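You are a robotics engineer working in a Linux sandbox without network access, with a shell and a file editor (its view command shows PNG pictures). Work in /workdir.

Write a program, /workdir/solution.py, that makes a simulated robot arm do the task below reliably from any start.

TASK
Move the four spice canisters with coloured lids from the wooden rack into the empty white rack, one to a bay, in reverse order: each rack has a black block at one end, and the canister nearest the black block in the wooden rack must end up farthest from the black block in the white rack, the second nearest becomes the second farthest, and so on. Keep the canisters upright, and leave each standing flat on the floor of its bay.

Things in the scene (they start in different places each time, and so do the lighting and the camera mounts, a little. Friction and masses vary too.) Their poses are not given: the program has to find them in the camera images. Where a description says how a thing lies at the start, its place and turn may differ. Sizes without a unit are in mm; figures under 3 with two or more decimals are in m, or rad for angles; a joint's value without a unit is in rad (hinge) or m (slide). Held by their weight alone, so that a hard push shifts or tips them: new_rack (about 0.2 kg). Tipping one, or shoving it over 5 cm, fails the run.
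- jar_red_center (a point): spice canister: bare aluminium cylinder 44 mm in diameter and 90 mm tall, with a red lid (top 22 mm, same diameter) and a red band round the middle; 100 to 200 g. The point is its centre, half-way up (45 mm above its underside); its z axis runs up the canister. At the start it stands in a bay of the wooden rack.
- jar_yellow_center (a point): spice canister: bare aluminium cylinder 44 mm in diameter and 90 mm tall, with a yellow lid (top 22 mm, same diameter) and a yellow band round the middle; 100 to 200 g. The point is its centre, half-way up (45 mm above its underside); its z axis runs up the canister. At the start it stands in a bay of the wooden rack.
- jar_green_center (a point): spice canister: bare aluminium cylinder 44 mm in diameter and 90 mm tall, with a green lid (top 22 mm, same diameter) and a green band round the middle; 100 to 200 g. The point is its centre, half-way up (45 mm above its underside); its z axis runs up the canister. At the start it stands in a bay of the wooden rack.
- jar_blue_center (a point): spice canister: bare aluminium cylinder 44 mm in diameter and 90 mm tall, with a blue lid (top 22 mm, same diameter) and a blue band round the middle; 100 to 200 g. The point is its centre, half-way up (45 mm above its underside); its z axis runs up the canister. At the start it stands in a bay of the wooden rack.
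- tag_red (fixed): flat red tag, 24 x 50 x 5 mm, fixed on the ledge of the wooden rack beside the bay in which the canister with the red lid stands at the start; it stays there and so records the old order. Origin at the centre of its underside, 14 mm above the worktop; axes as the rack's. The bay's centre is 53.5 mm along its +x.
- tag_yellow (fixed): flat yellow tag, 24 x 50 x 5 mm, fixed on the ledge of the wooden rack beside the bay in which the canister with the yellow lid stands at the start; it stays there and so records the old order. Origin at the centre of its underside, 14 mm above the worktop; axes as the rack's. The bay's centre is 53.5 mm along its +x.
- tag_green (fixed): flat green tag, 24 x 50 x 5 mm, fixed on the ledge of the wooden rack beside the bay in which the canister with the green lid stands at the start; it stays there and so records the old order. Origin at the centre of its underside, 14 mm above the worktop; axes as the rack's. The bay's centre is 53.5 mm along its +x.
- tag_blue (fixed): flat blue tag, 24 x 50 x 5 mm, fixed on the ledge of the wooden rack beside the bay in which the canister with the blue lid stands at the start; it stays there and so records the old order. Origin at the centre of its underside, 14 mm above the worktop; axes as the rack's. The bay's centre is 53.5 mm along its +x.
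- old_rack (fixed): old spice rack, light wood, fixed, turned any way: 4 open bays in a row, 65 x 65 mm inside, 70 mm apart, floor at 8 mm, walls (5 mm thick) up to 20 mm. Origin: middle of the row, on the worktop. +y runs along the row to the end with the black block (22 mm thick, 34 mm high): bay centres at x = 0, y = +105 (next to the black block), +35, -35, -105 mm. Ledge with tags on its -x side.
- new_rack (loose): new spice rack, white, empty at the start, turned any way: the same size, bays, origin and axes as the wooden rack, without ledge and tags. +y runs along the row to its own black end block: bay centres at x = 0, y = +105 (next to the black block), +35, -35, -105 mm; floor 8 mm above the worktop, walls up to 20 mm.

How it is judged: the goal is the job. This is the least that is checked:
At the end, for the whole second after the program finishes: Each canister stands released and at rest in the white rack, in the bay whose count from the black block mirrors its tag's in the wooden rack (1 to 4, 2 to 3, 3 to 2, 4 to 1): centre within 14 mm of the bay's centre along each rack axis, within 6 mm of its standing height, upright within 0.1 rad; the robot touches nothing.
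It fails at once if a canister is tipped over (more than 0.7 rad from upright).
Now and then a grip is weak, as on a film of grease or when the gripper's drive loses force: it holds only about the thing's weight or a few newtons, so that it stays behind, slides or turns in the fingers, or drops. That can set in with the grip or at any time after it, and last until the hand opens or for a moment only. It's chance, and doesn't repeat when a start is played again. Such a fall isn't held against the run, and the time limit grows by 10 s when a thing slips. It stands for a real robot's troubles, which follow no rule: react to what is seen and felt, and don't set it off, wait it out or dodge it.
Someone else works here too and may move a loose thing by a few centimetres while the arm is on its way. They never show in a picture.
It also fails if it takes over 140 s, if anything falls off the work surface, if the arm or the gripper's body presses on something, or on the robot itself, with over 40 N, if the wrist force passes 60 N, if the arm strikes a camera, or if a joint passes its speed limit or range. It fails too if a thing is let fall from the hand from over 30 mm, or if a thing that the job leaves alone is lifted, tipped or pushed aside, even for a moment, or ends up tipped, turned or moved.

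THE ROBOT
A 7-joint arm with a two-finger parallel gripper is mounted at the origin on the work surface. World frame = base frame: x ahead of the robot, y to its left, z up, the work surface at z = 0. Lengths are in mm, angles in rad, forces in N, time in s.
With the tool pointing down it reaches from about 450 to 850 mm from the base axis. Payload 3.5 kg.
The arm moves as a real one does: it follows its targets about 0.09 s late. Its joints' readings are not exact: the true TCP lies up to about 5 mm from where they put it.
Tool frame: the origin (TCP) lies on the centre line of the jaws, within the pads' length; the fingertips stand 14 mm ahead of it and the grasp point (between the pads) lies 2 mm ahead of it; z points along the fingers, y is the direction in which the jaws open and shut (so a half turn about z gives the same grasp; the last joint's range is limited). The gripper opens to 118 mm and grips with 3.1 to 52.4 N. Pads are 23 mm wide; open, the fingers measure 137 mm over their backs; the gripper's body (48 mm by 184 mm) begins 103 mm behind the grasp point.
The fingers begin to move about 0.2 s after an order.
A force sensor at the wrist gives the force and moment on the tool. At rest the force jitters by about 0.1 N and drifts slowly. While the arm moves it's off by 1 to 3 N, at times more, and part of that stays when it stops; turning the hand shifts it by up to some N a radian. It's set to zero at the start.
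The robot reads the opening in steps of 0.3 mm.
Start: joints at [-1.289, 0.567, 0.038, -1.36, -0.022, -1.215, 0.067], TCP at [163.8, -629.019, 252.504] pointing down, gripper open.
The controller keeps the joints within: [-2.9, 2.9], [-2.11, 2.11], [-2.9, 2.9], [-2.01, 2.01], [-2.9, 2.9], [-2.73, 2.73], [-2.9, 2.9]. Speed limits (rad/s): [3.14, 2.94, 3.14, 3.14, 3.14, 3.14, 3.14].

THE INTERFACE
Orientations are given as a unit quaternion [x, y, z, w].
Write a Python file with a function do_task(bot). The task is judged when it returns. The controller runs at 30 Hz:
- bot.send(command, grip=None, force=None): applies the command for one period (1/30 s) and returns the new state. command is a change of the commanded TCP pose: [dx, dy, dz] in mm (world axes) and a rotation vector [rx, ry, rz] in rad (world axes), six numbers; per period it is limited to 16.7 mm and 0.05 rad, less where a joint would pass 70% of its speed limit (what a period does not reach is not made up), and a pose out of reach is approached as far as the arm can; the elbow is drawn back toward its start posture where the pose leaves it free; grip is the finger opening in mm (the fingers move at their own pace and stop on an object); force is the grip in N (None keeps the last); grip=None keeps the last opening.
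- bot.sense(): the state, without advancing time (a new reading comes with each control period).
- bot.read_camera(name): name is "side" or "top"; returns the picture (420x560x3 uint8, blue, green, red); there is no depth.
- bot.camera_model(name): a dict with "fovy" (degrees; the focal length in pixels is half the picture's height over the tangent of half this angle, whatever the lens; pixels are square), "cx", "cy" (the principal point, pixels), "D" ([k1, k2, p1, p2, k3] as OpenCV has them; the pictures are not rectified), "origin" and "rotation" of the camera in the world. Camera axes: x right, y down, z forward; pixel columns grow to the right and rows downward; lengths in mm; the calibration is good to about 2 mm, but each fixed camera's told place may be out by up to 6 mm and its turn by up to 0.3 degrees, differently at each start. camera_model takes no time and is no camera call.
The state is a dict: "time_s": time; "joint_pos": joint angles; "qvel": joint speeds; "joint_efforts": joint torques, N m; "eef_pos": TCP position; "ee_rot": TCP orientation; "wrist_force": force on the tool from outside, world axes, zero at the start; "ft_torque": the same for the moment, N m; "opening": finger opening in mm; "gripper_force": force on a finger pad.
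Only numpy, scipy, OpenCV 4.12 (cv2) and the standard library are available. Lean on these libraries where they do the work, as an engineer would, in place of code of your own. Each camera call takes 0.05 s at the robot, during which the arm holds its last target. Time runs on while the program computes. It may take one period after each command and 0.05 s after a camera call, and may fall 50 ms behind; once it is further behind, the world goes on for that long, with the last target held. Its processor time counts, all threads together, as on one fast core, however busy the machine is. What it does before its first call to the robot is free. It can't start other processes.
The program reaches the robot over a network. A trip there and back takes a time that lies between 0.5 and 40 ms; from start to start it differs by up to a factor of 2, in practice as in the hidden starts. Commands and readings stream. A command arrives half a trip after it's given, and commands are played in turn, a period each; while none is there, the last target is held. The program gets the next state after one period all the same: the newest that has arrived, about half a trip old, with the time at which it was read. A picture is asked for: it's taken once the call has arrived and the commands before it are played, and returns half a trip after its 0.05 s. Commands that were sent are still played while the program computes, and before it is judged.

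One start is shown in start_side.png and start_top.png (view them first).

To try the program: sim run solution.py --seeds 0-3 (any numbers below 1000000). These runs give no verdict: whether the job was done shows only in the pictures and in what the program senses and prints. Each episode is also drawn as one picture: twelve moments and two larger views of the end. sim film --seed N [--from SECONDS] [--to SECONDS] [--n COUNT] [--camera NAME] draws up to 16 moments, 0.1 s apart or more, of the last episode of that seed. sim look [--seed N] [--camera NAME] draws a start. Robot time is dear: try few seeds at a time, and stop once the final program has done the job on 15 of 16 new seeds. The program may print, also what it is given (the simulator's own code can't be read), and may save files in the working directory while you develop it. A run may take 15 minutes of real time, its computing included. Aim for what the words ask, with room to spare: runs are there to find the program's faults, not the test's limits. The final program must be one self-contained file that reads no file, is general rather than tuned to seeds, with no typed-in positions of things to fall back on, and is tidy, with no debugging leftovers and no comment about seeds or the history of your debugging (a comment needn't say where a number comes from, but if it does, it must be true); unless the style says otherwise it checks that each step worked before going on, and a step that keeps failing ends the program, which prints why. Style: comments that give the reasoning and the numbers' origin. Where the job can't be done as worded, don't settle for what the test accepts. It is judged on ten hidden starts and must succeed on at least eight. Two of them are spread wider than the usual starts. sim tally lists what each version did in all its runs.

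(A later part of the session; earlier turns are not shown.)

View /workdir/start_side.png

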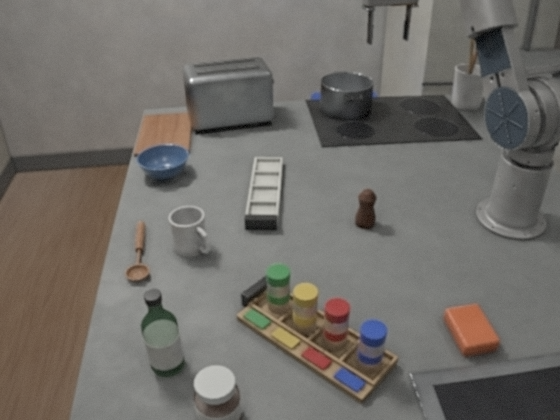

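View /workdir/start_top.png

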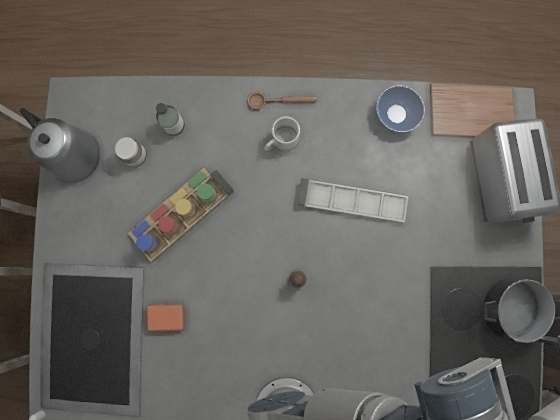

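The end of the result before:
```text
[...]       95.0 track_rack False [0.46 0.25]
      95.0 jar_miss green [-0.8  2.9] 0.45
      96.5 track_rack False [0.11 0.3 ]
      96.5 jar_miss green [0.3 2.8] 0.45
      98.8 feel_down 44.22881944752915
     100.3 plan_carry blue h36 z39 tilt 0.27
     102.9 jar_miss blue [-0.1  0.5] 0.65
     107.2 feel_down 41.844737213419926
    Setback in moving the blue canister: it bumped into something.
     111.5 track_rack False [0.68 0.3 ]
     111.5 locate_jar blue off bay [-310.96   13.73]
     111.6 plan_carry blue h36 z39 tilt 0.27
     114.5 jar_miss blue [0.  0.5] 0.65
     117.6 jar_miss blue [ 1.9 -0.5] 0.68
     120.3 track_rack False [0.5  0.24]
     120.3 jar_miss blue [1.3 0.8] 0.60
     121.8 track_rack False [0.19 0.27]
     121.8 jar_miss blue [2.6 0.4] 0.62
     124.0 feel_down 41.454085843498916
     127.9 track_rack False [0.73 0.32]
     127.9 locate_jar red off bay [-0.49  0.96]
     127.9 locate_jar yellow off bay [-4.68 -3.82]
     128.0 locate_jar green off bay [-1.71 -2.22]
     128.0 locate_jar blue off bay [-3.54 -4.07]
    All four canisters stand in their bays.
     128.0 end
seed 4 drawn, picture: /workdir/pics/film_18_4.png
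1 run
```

```bash
cd /workdir; cat > dev/tr.py <<'E'
import pickle,sys,numpy as np
np.set_printoptions(precision=1,suppress=True,linewidth=200,sign=' ')
d=pickle.load(open(f'dev/data/run{sys.argv[1]}.pkl','rb')); P=d['log'][0][0]['eef_pos'].copy(); k=int(sys.argv[4]) if len(sys.argv)>4 else 1
for i,(s,c,g) in enumerate(d['log']):
    P=P+c[:3]
    if float(sys.argv[2])<s['time_s']<float(sys.argv[3]) and i%k==0: print('%.2f'%s['time_s'],s['eef_pos'],P-s['eef_pos'],s['wrist_force'],'g%.0f o%.1f f%.1f'%(g,s['opening'],s['gripper_force']))
E
python3 dev/tr.py 4 7.6 8.6; echo; python3 dev/tr.py 4 11.4 23.6 3; echo;  python3 dev/tr.py 4 62.4 66 2; python3 -c "import matplotlib"
```

View /workdir/pics/film_18_4.png

```text
7.61 [ 503.4  329.1  123. ] [-1.3  0.3 -3.9] [ 0.5  0.3  0.3] g0 o0.6 f0.0
7.64 [ 503.4  329.3  122.8] [-1.3  0.2 -4.1] [ 0.4  0.5  0.1] g0 o0.6 f0.0
7.67 [ 503.3  329.4  122.4] [-1.2  0.1 -4.2] [ 0.7  0.4  0.1] g0 o0.6 f0.0
7.71 [ 503.3  329.4  121.8] [-1.2  0.  -4.1] [ 1.   0.1  0.4] g0 o0.6 f0.0
7.74 [ 503.2  329.4  121.1] [-1.1 -0.  -3.9] [ 1.2  0.3  0.2] g0 o0.6 f0.0
7.78 [ 502.9  329.3  120.3] [-0.8  0.1 -3.5] [ 0.9 -0.3 -0.1] g0 o0.6 f0.0
7.81 [ 502.6  329.2  119.5] [-0.5  0.3 -3.1] [ 1.  -0.1 -0.4] g0 o0.6 f0.0
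7.84 [ 502.3  329.1  118.7] [-0.2  0.4 -2.8] [ 0.8  0.1 -0.1] g0 o0.6 f0.0
7.88 [ 502.2  329.   118. ] [-0.1  0.4 -2.6] [ 1.2  0.3  0. ] g0 o0.6 f0.0
7.91 [ 502.2  329.   117.4] [-0.1  0.4 -2.5] [ 0.7  0.6 -0. ] g0 o0.6 f0.0
7.94 [ 502.2  329.1  116.9] [-0.1  0.4 -2.4] [ 0.6  0.7  0.1] g0 o0.6 f0.0
7.97 [ 502.2  329.1  116.4] [-0.1  0.4 -2.4] [ 0.5  0.5 -0.3] g0 o0.6 f0.0
8.01 [ 502.2  329.1  115.9] [-0.1  0.3 -2.4] [ 0.7  0.5  0.1] g0 o0.6 f0.0
8.04 [ 502.1  329.1  115.4] [-0.1  0.3 -2.4] [ 0.7  0.3 -0. ] g0 o0.6 f0.0
8.07 [ 502.1  329.1  114.9] [-0.1  0.3 -2.3] [ 0.6  0.  -0.3] g0 o0.6 f0.0
8.11 [ 502.1  329.1  114.5] [-0.   0.3 -2.3] [ 0.4  0.1 -0.1] g0 o0.6 f0.0
8.14 [ 502.1  329.1  114. ] [-0.   0.3 -2.3] [ 0.7 -0.1  0.1] g0 o0.6 f0.0
8.18 [ 502.2  329.1  113.7] [-0.1  0.3 -2.5] [-0.7  0.3 12.1] g0 o0.6 f5.9
8.21 [ 502.1  329.1  113.6] [ 0.   0.2 -1.2] [-1.3  1.2 22.7] g0 o0.6 f11.5
8.24 [ 502.1  329.1  113.6] [ 0.   0.   0.1] [-1.5  0.8 21.4] g0 o0.6 f10.7
8.28 [ 502.1  329.1  113.6] [ 0.1  0.   0.1] [-0.7  1.3 19.1] g0 o0.6 f9.6
8.31 [ 502.1  329.1  113.6] [ 0.1  0.1  0. ] [  0.1   1.7  17.1] g0 o0.6 f8.5
8.34 [ 502.1  329.1  113.6] [ 0.1  0.1  0. ] [  0.4   2.   15.3] g0 o0.6 f7.7
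8.38 [ 502.   329.   113.6] [ 0.2  0.1  0. ] [  1.    2.2  13.8] g0 o0.6 f6.9
8.41 [ 502.   329.   113.7] [ 0.2  0.2  0. ] [  1.1   2.2  12.7] g0 o0.6 f6.4
8.44 [ 501.9  328.9  113.7] [ 0.3  0.2 -0. ] [  1.4   2.4  11.8] g0 o0.6 f5.9
8.47 [ 501.8  328.8  113.7] [ 0.4  0.3  0.4] [  1.5   2.2  11. ] g0 o0.6 f5.5
8.51 [ 501.7  328.8  113.7] [ 0.4  0.4  1.9] [  1.5   2.3  10.3] g0 o0.6 f5.2
8.54 [ 501.6  328.7  113.7] [ 0.5  0.4  4.4] [ 1.6  2.2  9.8] g0 o0.6 f4.9
8.57 [ 501.5  328.7  113.8] [ 0.6  0.5  7.4] [ 1.7  2.   9.3] g0 o0.6 f4.7

11.45 [ 469.9  390.5  127.9] [ 0.   0.3 -0.5] [ 0.3  0.5  0.2] g62 o62.1 f0.0
11.55 [ 470.   390.3  127.2] [-0.1  0.5 -3. ] [ 0.3  0.2  0.1] g62 o62.1 f0.0
11.65 [ 469.9  390.7  125.3] [-0.   0.1 -4.6] [ 0.6  0.2 -0.2] g62 o62.1 f0.0
11.75 [ 470.1  390.9  123.3] [-0.2 -0.1 -6.1] [ 0.5  0.3 -0.1] g62 o62.1 f0.0
11.85 [ 470.4  391.   120.7] [-0.5 -0.2 -7. ] [ 0.2 -0.3  0.6] g62 o62.1 f0.0
11.95 [ 470.2  390.9  116.4] [-0.3 -0.1 -5.6] [ 0.1 -0.   0.7] g62 o62.1 f0.0
12.05 [ 469.9  390.6  112.6] [ 0.   0.2 -1.9] [ 0.2 -0.3 -0.2] g62 o62.1 f0.0
12.15 [ 469.8  390.5  111.3] [ 0.1  0.3 -0.6] [ 0.3  0.   0. ] g62 o62.1 f0.0
12.25 [ 469.8  390.4  110.6] [ 0.1  0.4 -1.8] [ 0.5  0.6 -0.2] g62 o62.1 f0.0
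12.35 [ 470.1  390.7  109.3] [-0.2  0.1 -9.1] [ 0.6  0.1  1.3] g62 o62.1 f0.0
12.45 [ 470.4  391.   103.3] [ -0.5  -0.2 -12.1] [ 0.3 -0.1  0.3] g62 o62.1 f0.0
12.55 [ 470.   390.7   93.4] [ -0.1   0.1 -11.2] [ 0.6 -0.2 -0.3] g62 o62.1 f0.0
12.65 [ 469.8  390.5   83.5] [  0.1   0.3 -10.3] [ 0.9  0.4  0.1] g62 o62.1 f0.0
12.75 [ 469.8  390.5   74.4] [  0.1   0.3 -10.2] [-0.7  0.2  0.3] g62 o62.1 f0.0
12.85 [ 469.9  390.5   65.5] [  0.    0.3 -10.4] [ 0.   0.2 -0. ] g62 o62.1 f0.0
12.95 [ 469.9  390.5   56.6] [ 0.   0.3 -9.5] [ 0.1 -0.2  0.1] g62 o62.1 f0.0
13.05 [ 469.6  390.3   48.4] [ 0.3  0.5 -2.8] [ 0.   0.3  0. ] g62 o62.1 f0.0
13.15 [ 469.4  390.1   45.5] [ 0.5  0.7  0.2] [ 0.1  0.1 -0.2] g62 o62.1 f0.0
13.25 [ 469.7  390.2   45.2] [ 0.2  0.6  0.5] [ 0.3  0.3  0.3] g0 o62.1 f0.0
13.35 [ 469.5  390.1   44.8] [ 0.4  0.7  0.9] [ 0.   0.3  0.4] g0 o62.1 f0.0
13.45 [ 469.3  390.    44.4] [ 0.5  0.8  1.3] [ 0.4  0.3  0.3] g0 o58.3 f0.0
13.55 [ 469.3  389.9   44.2] [ 0.6  0.9  1.5] [ 1.1  0.6 -1.6] g0 o43.5 f30.0
13.65 [ 469.3  390.1   44.9] [ 0.6  0.7  0.8] [ 0.2  0.4 -1.1] g0 o43.5 f30.0
13.75 [ 469.5  390.2   45.7] [ 0.4  0.6  0.4] [ 0.3 -0.1 -1.1] g0 o43.5 f30.0
13.85 [ 469.8  390.5   46.6] [ 0.1  0.3  6.6] [ 0.3 -0.  -1.7] g0 o43.5 f30.0
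13.95 [ 470.3  390.7   51.5] [-0.4  0.1 10.6] [ 0.5  0.3 -1.9] g0 o43.5 f30.0
14.05 [ 468.2  388.7   60.3] [  1.7   2.1  10.9] [ 0.2  0.6 -1.2] g0 o43.5 f30.0
14.15 [ 468.2  388.8   70. ] [ 1.7  2.   6.5] [ 0.7  0.7 -0.8] g0 o43.5 f30.0
14.25 [ 469.5  390.1   77.1] [ 0.4  0.7 -0.4] [ 0.6 -0.  -0.7] g0 o43.5 f30.0
14.35 [ 469.6  390.3   77.9] [ 0.3  0.5 -1.3] [-0.  -0.  -1.3] g0 o43.5 f30.0
14.61 [ 469.7  390.2   77.8] [-0.1  0.4 -1.1] [ 0.2  0.1 -1. ] g0 o43.5 f30.0
14.71 [ 469.7  390.3   77.7] [-4.6 -2.2 -1. ] [ 0.1  0.2 -1.3] g0 o43.5 f30.0
14.81 [ 467.6  388.9   77.8] [-14.6  -7.5  -1.1] [ 1.   0.1 -0.5] g0 o43.5 f30.0
14.91 [ 456.9  381.5   76.9] [-20.3  -9.   -0.3] [ 1.6 -0.2 -2.4] g0 o43.5 f30.0
15.01 [ 440.6  374.1   77.3] [-20.3 -11.1  -0.6] [ 0.7 -0.3 -1.2] g0 o43.5 f22.3
15.11 [ 424.3  365.1   77.8] [-17.  -14.7  -1.1] [-0.3  1.  -1.6] g0 o43.5 f22.0
15.21 [ 410.6  353.3   78. ] [-10.5 -19.5  -1.3] [ 0.9  0.1 -1.5] g0 o43.5 f22.0
15.31 [ 400.9  339.5   78.2] [ -2.6 -24.2  -1.5] [ 0.4  0.5 -1.5] g0 o43.5 f22.0
15.41 [ 397.7  322.3   78.3] [  2.4 -25.7  -1.6] [ 0.1 -0.3 -1.1] g0 o43.5 f22.0
15.51 [ 399.4  303.6   78.3] [  6.2 -24.9  -1.7] [-0.2  0.1 -1.4] g0 o43.5 f22.0
15.61 [ 404.7  285.3   78.3] [  9.2 -23.6  -1.7] [-0.   0.3 -1.3] g0 o43.5 f22.0
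15.71 [ 412.8  268.    78.2] [ 10.3 -23.   -1.6] [-0.1 -0.8 -1.1] g0 o43.5 f22.0
15.81 [ 422.4  250.4   78.2] [  9.7 -22.1  -1.5] [-0.6  0.4 -1.3] g0 o43.5 f22.0
15.91 [ 432.   232.2   78.3] [  8.8 -20.8  -1.6] [ 0.2 -0.1 -1.6] g0 o43.5 f22.0
16.01 [ 441.   214.4   78.4] [  8.2 -20.1  -1.7] [-0.  -1.1 -1.8] g0 o43.5 f22.0
16.11 [ 449.5  197.5   78.4] [  7.6 -20.5  -1.7] [ 0.3 -0.1 -1.7] g0 o43.5 f22.0
16.21 [ 457.4  180.2   78.3] [  7.2 -20.6  -1.7] [-1.   0.6 -0.9] g0 o43.5 f22.0
16.31 [ 464.7  162.5   78.2] [  7.7 -20.3  -1.5] [ 0.5 -0.4 -1.7] g0 o43.5 f22.0
16.41 [ 471.3  144.6   77.8] [  9.9 -19.2  -1.1] [-0.2  0.4 -1.5] g0 o43.5 f22.0
16.51 [ 479.1  127.3   78.2] [ 12.2 -18.   -1.5] [ 0.2  0.2 -1.4] g0 o43.5 f22.0
16.61 [ 489.9  111.4   80. ] [ 12.9 -17.3  -3.3] [ 1.5 -2.2 -1.4] g0 o43.5 f22.0
16.71 [ 501.3   96.2   80.3] [ 13.2 -17.   -3.6] [ 0.9 -0.7 -1.6] g0 o43.5 f22.0
16.81 [ 512.8   81.1   80.1] [ 11.7 -18.   -3.4] [-0.1  0.5 -0.4] g0 o43.5 f22.0
16.91 [ 523.2   65.4   79.9] [  8.9 -19.6  -3.2] [ 0.6  0.2 -0.5] g0 o43.5 f22.0
17.01 [ 531.1   48.3   79.8] [  7.9 -20.1  -3.1] [ 1.5 -0.1 -1.1] g0 o43.5 f22.0
17.11 [ 538.    30.7   80. ] [ 10.1 -18.8  -3.4] [-0.3 -0.2 -1.7] g0 o43.5 f22.0
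17.21 [ 546.9   14.    80.4] [ 13.1 -16.9  -3.7] [ 0.1  0.1  0.1] g0 o43.5 f22.0
17.31 [558.5  -1.   80.5] [ 14.7 -15.7  -3.8] [-0.3  0.4 -0.4] g0 o43.5 f22.0
17.41 [571.4 -14.9  80.4] [ 15.1 -15.3  -3.7] [ 0.2 -0.8 -0.9] g0 o43.5 f22.0
17.51 [584.8 -28.4  80.3] [ 15.2 -15.2  -3.7] [ 0.4  0.8 -0.8] g0 o43.5 f22.0
17.61 [598.3 -41.7  80.4] [ 15.4 -15.1  -3.7] [ 0.8 -0.2 -0.9] g0 o43.5 f22.0
17.71 [611.9 -55.   80.4] [ 15.4 -14.   -3.7] [ 1.   0.3 -1.1] g0 o43.5 f22.0
17.81 [625.5 -67.4  80.4] [12.  -9.5 -3.7] [ 0.7 -0.8  0.2] g0 o43.5 f22.0
17.91 [636.  -76.2  79.9] [ 5.1 -3.1 -3.3] [ 0.8  0.4 -1.5] g0 o43.5 f22.0
18.01 [640.4 -79.4  79.1] [ 0.9  0.1 -2.4] [ 1.  -0.6 -1.1] g0 o43.5 f22.0
18.11 [641.1 -79.6  78.5] [ 0.2  0.2 -1.9] [ 0.7 -0.1 -1. ] g0 o43.5 f22.0
18.43 [641.7 -79.6  77.6] [-0.5 -0.2 -1. ] [ 0.4  0.  -1.1] g0 o43.5 f22.0
18.53 [641.3 -80.6  77.6] [-3.4 -5.4 -0.9] [ 0.7 -0.3 -1.1] g0 o43.5 f22.0
18.63 [640.6 -83.   77.6] [ -6.8 -11.   -1. ] [ 1.1  0.9 -0.6] g0 o43.5 f22.0
18.73 [635.6 -90.2  75.7] [ -5.9 -11.9   0.9] [ 0.8  0.  -1.2] g0 o43.5 f22.0
18.83 [630.3 -99.6  75.4] [ -4.7 -10.5   1.3] [ 0.6 -0.1 -1.7] g0 o43.5 f22.0
18.93 [ 626.2 -108.8   76.4] [-4.7 -9.3  0.2] [ 0.5  0.2 -0.7] g0 o43.5 f22.0
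19.03 [ 622.  -117.4   77.2] [-4.6 -8.7 -0.5] [ 0.3  0.4 -0.8] g0 o43.5 f22.0
19.13 [ 617.8 -125.7   77.4] [-4.5 -8.4 -0.7] [ 0.4  0.2 -1.7] g0 o43.5 f22.0
19.23 [ 613.6 -133.8   77.4] [-4.5 -8.4 -0.7] [-0.2  0.4 -0.9] g0 o43.5 f22.0
19.33 [ 609.5 -141.8   77.4] [-4.4 -8.3 -0.7] [ 0.5 -0.7 -0.5] g0 o43.5 f22.0
19.43 [ 605.4 -149.8   77.4] [-2.8 -5.1 -0.7] [-0.3  0.  -1.5] g0 o43.5 f22.0
19.53 [ 602.6 -155.5   77.6] [-0.   0.5 -0.9] [-0.2 -0.6 -1.1] g0 o43.5 f22.0
19.63 [ 602.3 -156.2   77.6] [ 0.3  1.2 -0.9] [ 0.4  0.1 -1.1] g0 o43.5 f22.0
19.97 [ 602.  -156.7   77.6] [ 0.6  1.7 -2.9] [ 0.2  0.3 -1.1] g0 o43.5 f22.0
20.07 [ 603.1 -157.2   77.6] [ -0.6   2.2 -11.2] [ 0.4 -0.  -0. ] g0 o43.5 f22.0
20.17 [ 604.2 -157.4   72.6] [-1.7  2.4 -8.9] [ 1.3 -0.1  0.1] g0 o43.5 f22.0
20.27 [ 602.6 -156.2   66.1] [-0.   1.2 -2.4] [ 0.7  0.1 -1.6] g0 o43.5 f22.0
20.37 [ 602.4 -155.6   64.7] [ 0.2  0.6 -1. ] [ 0.5 -0.1 -1.2] g0 o43.5 f22.0
20.47 [ 602.3 -155.4   64.7] [ 0.2  0.4 -2. ] [ 0.4  0.2 -0.8] g0 o43.5 f22.0
20.57 [ 602.5 -155.3   64.2] [ 0.   0.3 -2.9] [ 0.7 -0.2 -0.9] g0 o43.5 f22.0
20.67 [ 602.6 -155.3   62.6] [-0.1  0.3 -2.6] [ 0.3  0.1 -0.9] g0 o43.5 f22.0
20.77 [ 602.7 -155.3   61. ] [-0.2  0.3 -2.4] [ 0.2 -0.1 -1.2] g0 o43.5 f22.0
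20.87 [ 602.9 -155.4   59.6] [-0.4  0.3 -2.4] [ 0.4 -0.2 -1. ] g0 o43.5 f22.0
20.97 [ 603.2 -155.4   58.3] [-0.6  0.4 -2.5] [ 0.4 -0.1 -1. ] g0 o43.5 f22.0
21.07 [ 602.7 -155.3   56.7] [-0.1  0.3 -2.3] [-0.1  0.  -1. ] g0 o43.5 f22.0
21.17 [ 602.5 -155.3   55.2] [ 0.1  0.3 -2.2] [-0.2  0.1 -0.9] g0 o43.5 f22.0
21.27 [ 602.5 -155.3   53.8] [ 0.   0.3 -2.2] [ 0.1  0.2 -0.8] g0 o43.5 f22.0
21.37 [ 602.6 -155.3   52.4] [ 0.   0.3 -2.3] [ 0.3  0.3 -0.9] g0 o43.5 f22.0
21.47 [ 602.5 -155.3   51. ] [ 0.   0.3 -2.3] [ 0.5  0.1 -0.8] g0 o43.5 f22.0
21.57 [ 602.6 -155.3   49.6] [ 0.   0.3 -2.3] [-0.1  0.2 -0.8] g0 o43.5 f22.0
21.67 [ 602.5 -155.3   48.2] [ 0.   0.3 -2.3] [ 0.3  0.3 -0.8] g0 o43.5 f22.0
21.77 [ 602.6 -155.3   46.8] [ 0.   0.3 -2.3] [ 0.4  0.1 -0.9] g0 o43.5 f22.0
21.87 [ 602.6 -155.3   45.4] [ 0.   0.3 -2.3] [ 0.1  0.3 -1.1] g0 o43.5 f22.0
21.97 [ 602.6 -155.4   44.1] [ 0.   0.3 -2.3] [-0.  -0.2  2.5] g0 o43.5 f22.0
22.07 [ 602.8 -155.5   43. ] [-0.3  0.5 -2.2] [ 0.3  0.1  2.2] g0 o43.5 f22.0
22.17 [ 602.9 -155.5   41.9] [-0.4  0.5 -1.2] [ 0.5 -0.1  1.9] g0 o43.5 f22.0
22.27 [ 602.9 -155.5   41.6] [-0.3  0.5 -0.9] [ 0.6 -0.3  1.9] g0 o43.5 f22.0
22.37 [ 602.9 -155.4   41.6] [-0.3  0.4 -0.9] [ 1.  -0.1  0.8] g0 o43.5 f22.0
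22.47 [ 602.8 -155.3   41.6] [-0.3  0.3 -0.9] [ 0.4 -0.  -0.1] g0 o43.5 f22.0
22.57 [ 602.8 -155.2   41.6] [-0.2  0.2 -0.9] [ 0.5  0.1 -0.7] g0 o43.5 f22.0
22.67 [ 602.7 -155.1   41.5] [-0.1  0.1 -0.7] [ 0.9  0.5  1.9] g0 o43.5 f22.0
22.77 [ 602.6 -155.1   41.4] [-0.   0.1  0.7] [ 0.7  0.4  1.2] g0 o43.5 f22.0
22.87 [ 602.5 -155.2   41.4] [ 0.1  0.1  1.3] [ 0.5  0.2 -0.2] g0 o43.5 f22.0
22.97 [ 602.4 -155.2   41.4] [ 0.2  0.2  1.3] [ 0.6  0.1 -0.8] g0 o43.5 f22.0
23.07 [ 602.3 -155.2   41.4] [ 0.2  0.2  1.3] [ 0.5  0.  -1.1] g62 o43.5 f22.0
23.17 [ 601.6 -155.1   41.4] [ 0.9  0.1  1.2] [ 0.2  0.1 -1. ] g62 o43.5 f22.0
23.27 [ 601.3 -155.    41.5] [ 1.2  0.   1.2] [ 0.2 -0.   0.1] g62 o43.8 f2.7
23.37 [ 601.1 -155.    41.5] [ 1.5  0.   1.2] [ 0.  -0.2  0.1] g62 o57.5 f0.0
23.47 [ 600.9 -155.    41.5] [ 1.6 -0.   1.2] [ 0.1 -0.1  0.2] g62 o61.5 f0.0
23.57 [ 600.8 -154.9   41.6] [ 1.7 -0.1  1.1] [ 0.3 -0.2 -0. ] g62 o62.1 f0.0

62.47 [ 503.1  329.1   72.5] [ -0.1   0.6 -10.2] [ 0.5  0.1 -0.1] g62 o62.1 f0.0
62.53 [ 503.2  329.    66.7] [ -0.2   0.7 -10.3] [ 0.4  0.3 -0.4] g62 o62.1 f0.0
62.60 [ 503.2  329.    60.8] [ -0.2   0.7 -10.4] [ 0.8  0.3  0.1] g62 o62.1 f0.0
62.67 [ 503.3  329.    54.8] [-0.3  0.7 -9.5] [ 0.3  0.6  0.2] g62 o62.1 f0.0
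62.73 [ 503.2  328.9   49. ] [-0.2  0.8 -5.2] [ 0.3  0.4 -0.1] g62 o62.1 f0.0
62.80 [ 502.8  328.7   45. ] [ 0.2  1.  -1.1] [-0.2 -0.1 -0.4] g62 o62.1 f0.0
62.87 [ 502.7  328.7   43.7] [ 0.3  1.   0.2] [ 0.1 -0.1 -0.2] g62 o62.1 f0.0
62.93 [ 502.8  328.9   43.7] [ 0.1  0.8  0.2] [ 0.3 -0.2  0.1] g0 o62.1 f0.0
63.00 [ 502.9  329.    43.7] [ 0.1  0.7  0.2] [ 0.2 -0.3  0.2] g0 o62.1 f0.0
63.07 [ 502.8  329.1   43.6] [ 0.1  0.6  0.3] [ 0.2 -0.4  0.1] g0 o62.1 f0.0
63.13 [ 502.8  329.3   43.6] [ 0.2  0.4  0.3] [ 0.2 -0.2  0.2] g0 o61.8 f0.0
63.20 [ 502.8  329.4   43.6] [ 0.2  0.3  0.3] [ 0.3 -0.1  0.3] g0 o52.6 f0.0
63.27 [ 502.8  329.5   43.6] [ 0.2  0.2  0.3] [ 0.2 -0.2  0.1] g0 o43.5 f30.0
63.33 [ 502.8  329.5   43.6] [ 0.2  0.2  0.3] [-0.1 -0.7  1.6] g0 o43.5 f30.0
63.40 [ 502.8  329.5   43.5] [ 0.2  0.2  0.4] [ 0.2 -0.4  6.4] g0 o43.5 f30.0
63.47 [ 502.8  329.5   43.5] [ 0.2  0.2  0.8] [ 0.1 -0.6  8.6] g0 o43.5 f30.0
63.53 [ 502.7  329.5   43.6] [ 0.2  0.2  4.8] [ 0.7 -0.3  0.4] g0 o43.5 f30.0
63.60 [ 502.8  329.9   44.5] [ 0.2 -0.2  9.9] [-0.6  0.1 -2.1] g0 o43.5 f30.0
63.67 [ 502.3  329.8   48.2] [ 1.  -1.4 -5.5] [-0.7  0.1 -0.3] g0 o43.5 f30.0
63.73 [ 502.6  329.6   49.6] [ 0.8 -1.2 -6.9] [-0.2 -0.2 -1.9] g0 o43.5 f30.0
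63.80 [ 503.3  328.9   48.1] [ 0.1 -0.5 -5.4] [ 0.5 -0.2 -1.1] g0 o43.5 f30.0
63.87 [ 503.6  328.5   46.5] [-0.2 -0.1 -3.8] [ 0.2 -0.3 -1.4] g0 o43.5 f30.0
63.93 [ 503.5  328.6   45.6] [-0.2  0.1 -1. ] [ 0.5 -0.2 -1. ] g0 o43.5 f30.0
64.00 [ 503.4  328.7   45.5] [-0.3  0.6  4.7] [ 0.3  0.1 -0.7] g0 o43.5 f30.0
64.07 [ 503.4  328.4   45.6] [-0.4  1.3  8.4] [ 0.7  0.4 -2.2] g0 o43.5 f30.0
64.13 [ 501.6  327.2   47.8] [ 1.3  2.5  6.6] [-0.2  0.3 -1.6] g0 o43.5 f30.0
64.20 [ 501.1  326.8   50.7] [ 1.9  3.   3.6] [ 0.4 -0.1 -1.3] g0 o43.5 f30.0
64.27 [ 501.1  326.7   52.4] [ 1.8  3.   2. ] [ 0.   0.  -1.4] g0 o43.5 f30.0
64.33 [ 501.4  326.9   53.1] [ 1.5  2.9  1.2] [ 0.6  0.1 -1.1] g0 o43.5 f30.0
64.40 [ 502.   327.7   53.5] [ 1.  2. -0.] [ 0.6  0.1 -1.6] g0 o43.5 f30.0
64.47 [ 502.2  328.3   53.7] [ 0.8  1.4 -1.1] [ 0.6 -0.1 -1.6] g0 o43.5 f30.0
64.53 [ 502.2  328.6   53.7] [ 0.8  1.2 -2.1] [ 0.6  0.1 -1.2] g0 o43.5 f30.0
64.60 [ 502.1  328.6   53.7] [ 0.8  1.1 -3. ] [ 0.5  0.1 -1.3] g0 o43.5 f30.0
64.67 [ 502.1  328.8   53.7] [ 0.9  0.9 -3.9] [ 0.3  0.1 -1.5] g0 o43.5 f30.0
64.73 [ 502.4  329.1   53.6] [ 0.6  0.6 -4.9] [ 0.4  0.3 -1.1] g0 o43.5 f30.0
64.80 [ 503.1  329.7   53. ] [-0.2  0.  -5.2] [ 0.6 -0.  -0.8] g0 o43.5 f30.0
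64.87 [ 503.4  330.    51.7] [-0.4 -0.3 -4.8] [ 0.4  0.1 -1.3] g0 o43.5 f30.0
64.93 [ 503.5  330.2   50.1] [-0.5 -0.5 -4.2] [ 0.5  0.1 -1.6] g0 o43.5 f30.0
65.00 [ 503.6  330.5   48.7] [-0.6 -0.7 -3.7] [ 0.2  0.1 -1.7] g0 o43.5 f30.0
65.07 [ 503.8  330.7   47.5] [-0.8 -1.  -3.4] [ 0.2 -0.1 -1.9] g0 o43.5 f30.0
65.13 [ 504.   331.    46.5] [-1.  -1.2 -3.3] [ 0.  -0.1 -1.5] g0 o43.5 f30.0
65.20 [ 504.2  331.2   45.6] [-1.2 -1.5 -3.3] [ 0.4  0.3 -1.3] g0 o43.5 f30.0
65.27 [ 504.4  331.5   44.7] [-1.4 -1.8 -3.4] [ 0.4  0.3 -1.2] g0 o43.5 f30.0
65.33 [ 504.6  331.8   43.9] [-1.6 -2.  -3. ] [ 0.8  0.6 -1.2] g0 o43.5 f30.0
65.40 [ 504.5  331.8   43.5] [-0.5 -1.8 -2.2] [-0.4  0.8 15.2] g0 o43.5 f30.0
65.47 [ 504.5  331.7   43.5] [ 0.6 -1.4 -1.8] [-1.7  1.9 16.7] g0 o43.5 f30.0
65.53 [ 504.6  331.7   43.5] [ 0.6 -1.4 -1.7] [-2.8  1.9 18.5] g0 o43.5 f30.0
65.60 [ 504.6  331.7   43.5] [ 0.6 -1.5 -1.7] [-3.4  1.7 19.5] g0 o43.5 f30.0
65.67 [ 504.6  331.7   43.5] [ 0.5 -1.4 -1.7] [-4.1  1.5 20.2] g62 o43.5 f30.0
65.73 [ 504.6  331.7   43.5] [ 0.5 -1.4 -1.7] [-4.5  1.3 20.9] g62 o43.5 f30.0
65.80 [ 504.6  331.8   43.5] [ 0.5 -1.5 -1.7] [-4.6  1.2 21.5] g62 o43.5 f30.0
65.87 [ 504.7  331.3   43.1] [ 0.4 -1.1 -1.3] [-0.5 -0.  -0.1] g62 o47.2 f0.0
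65.93 [ 504.8  330.8   42.5] [ 0.4 -0.5 -0.7] [ 0.   0.4  0.3] g62 o57.5 f0.0
Traceback (most recent call last):
  File "<string>", line 1, in <module>
    import matplotlib
ModuleNotFoundError: No module named 'matplotlib'
```

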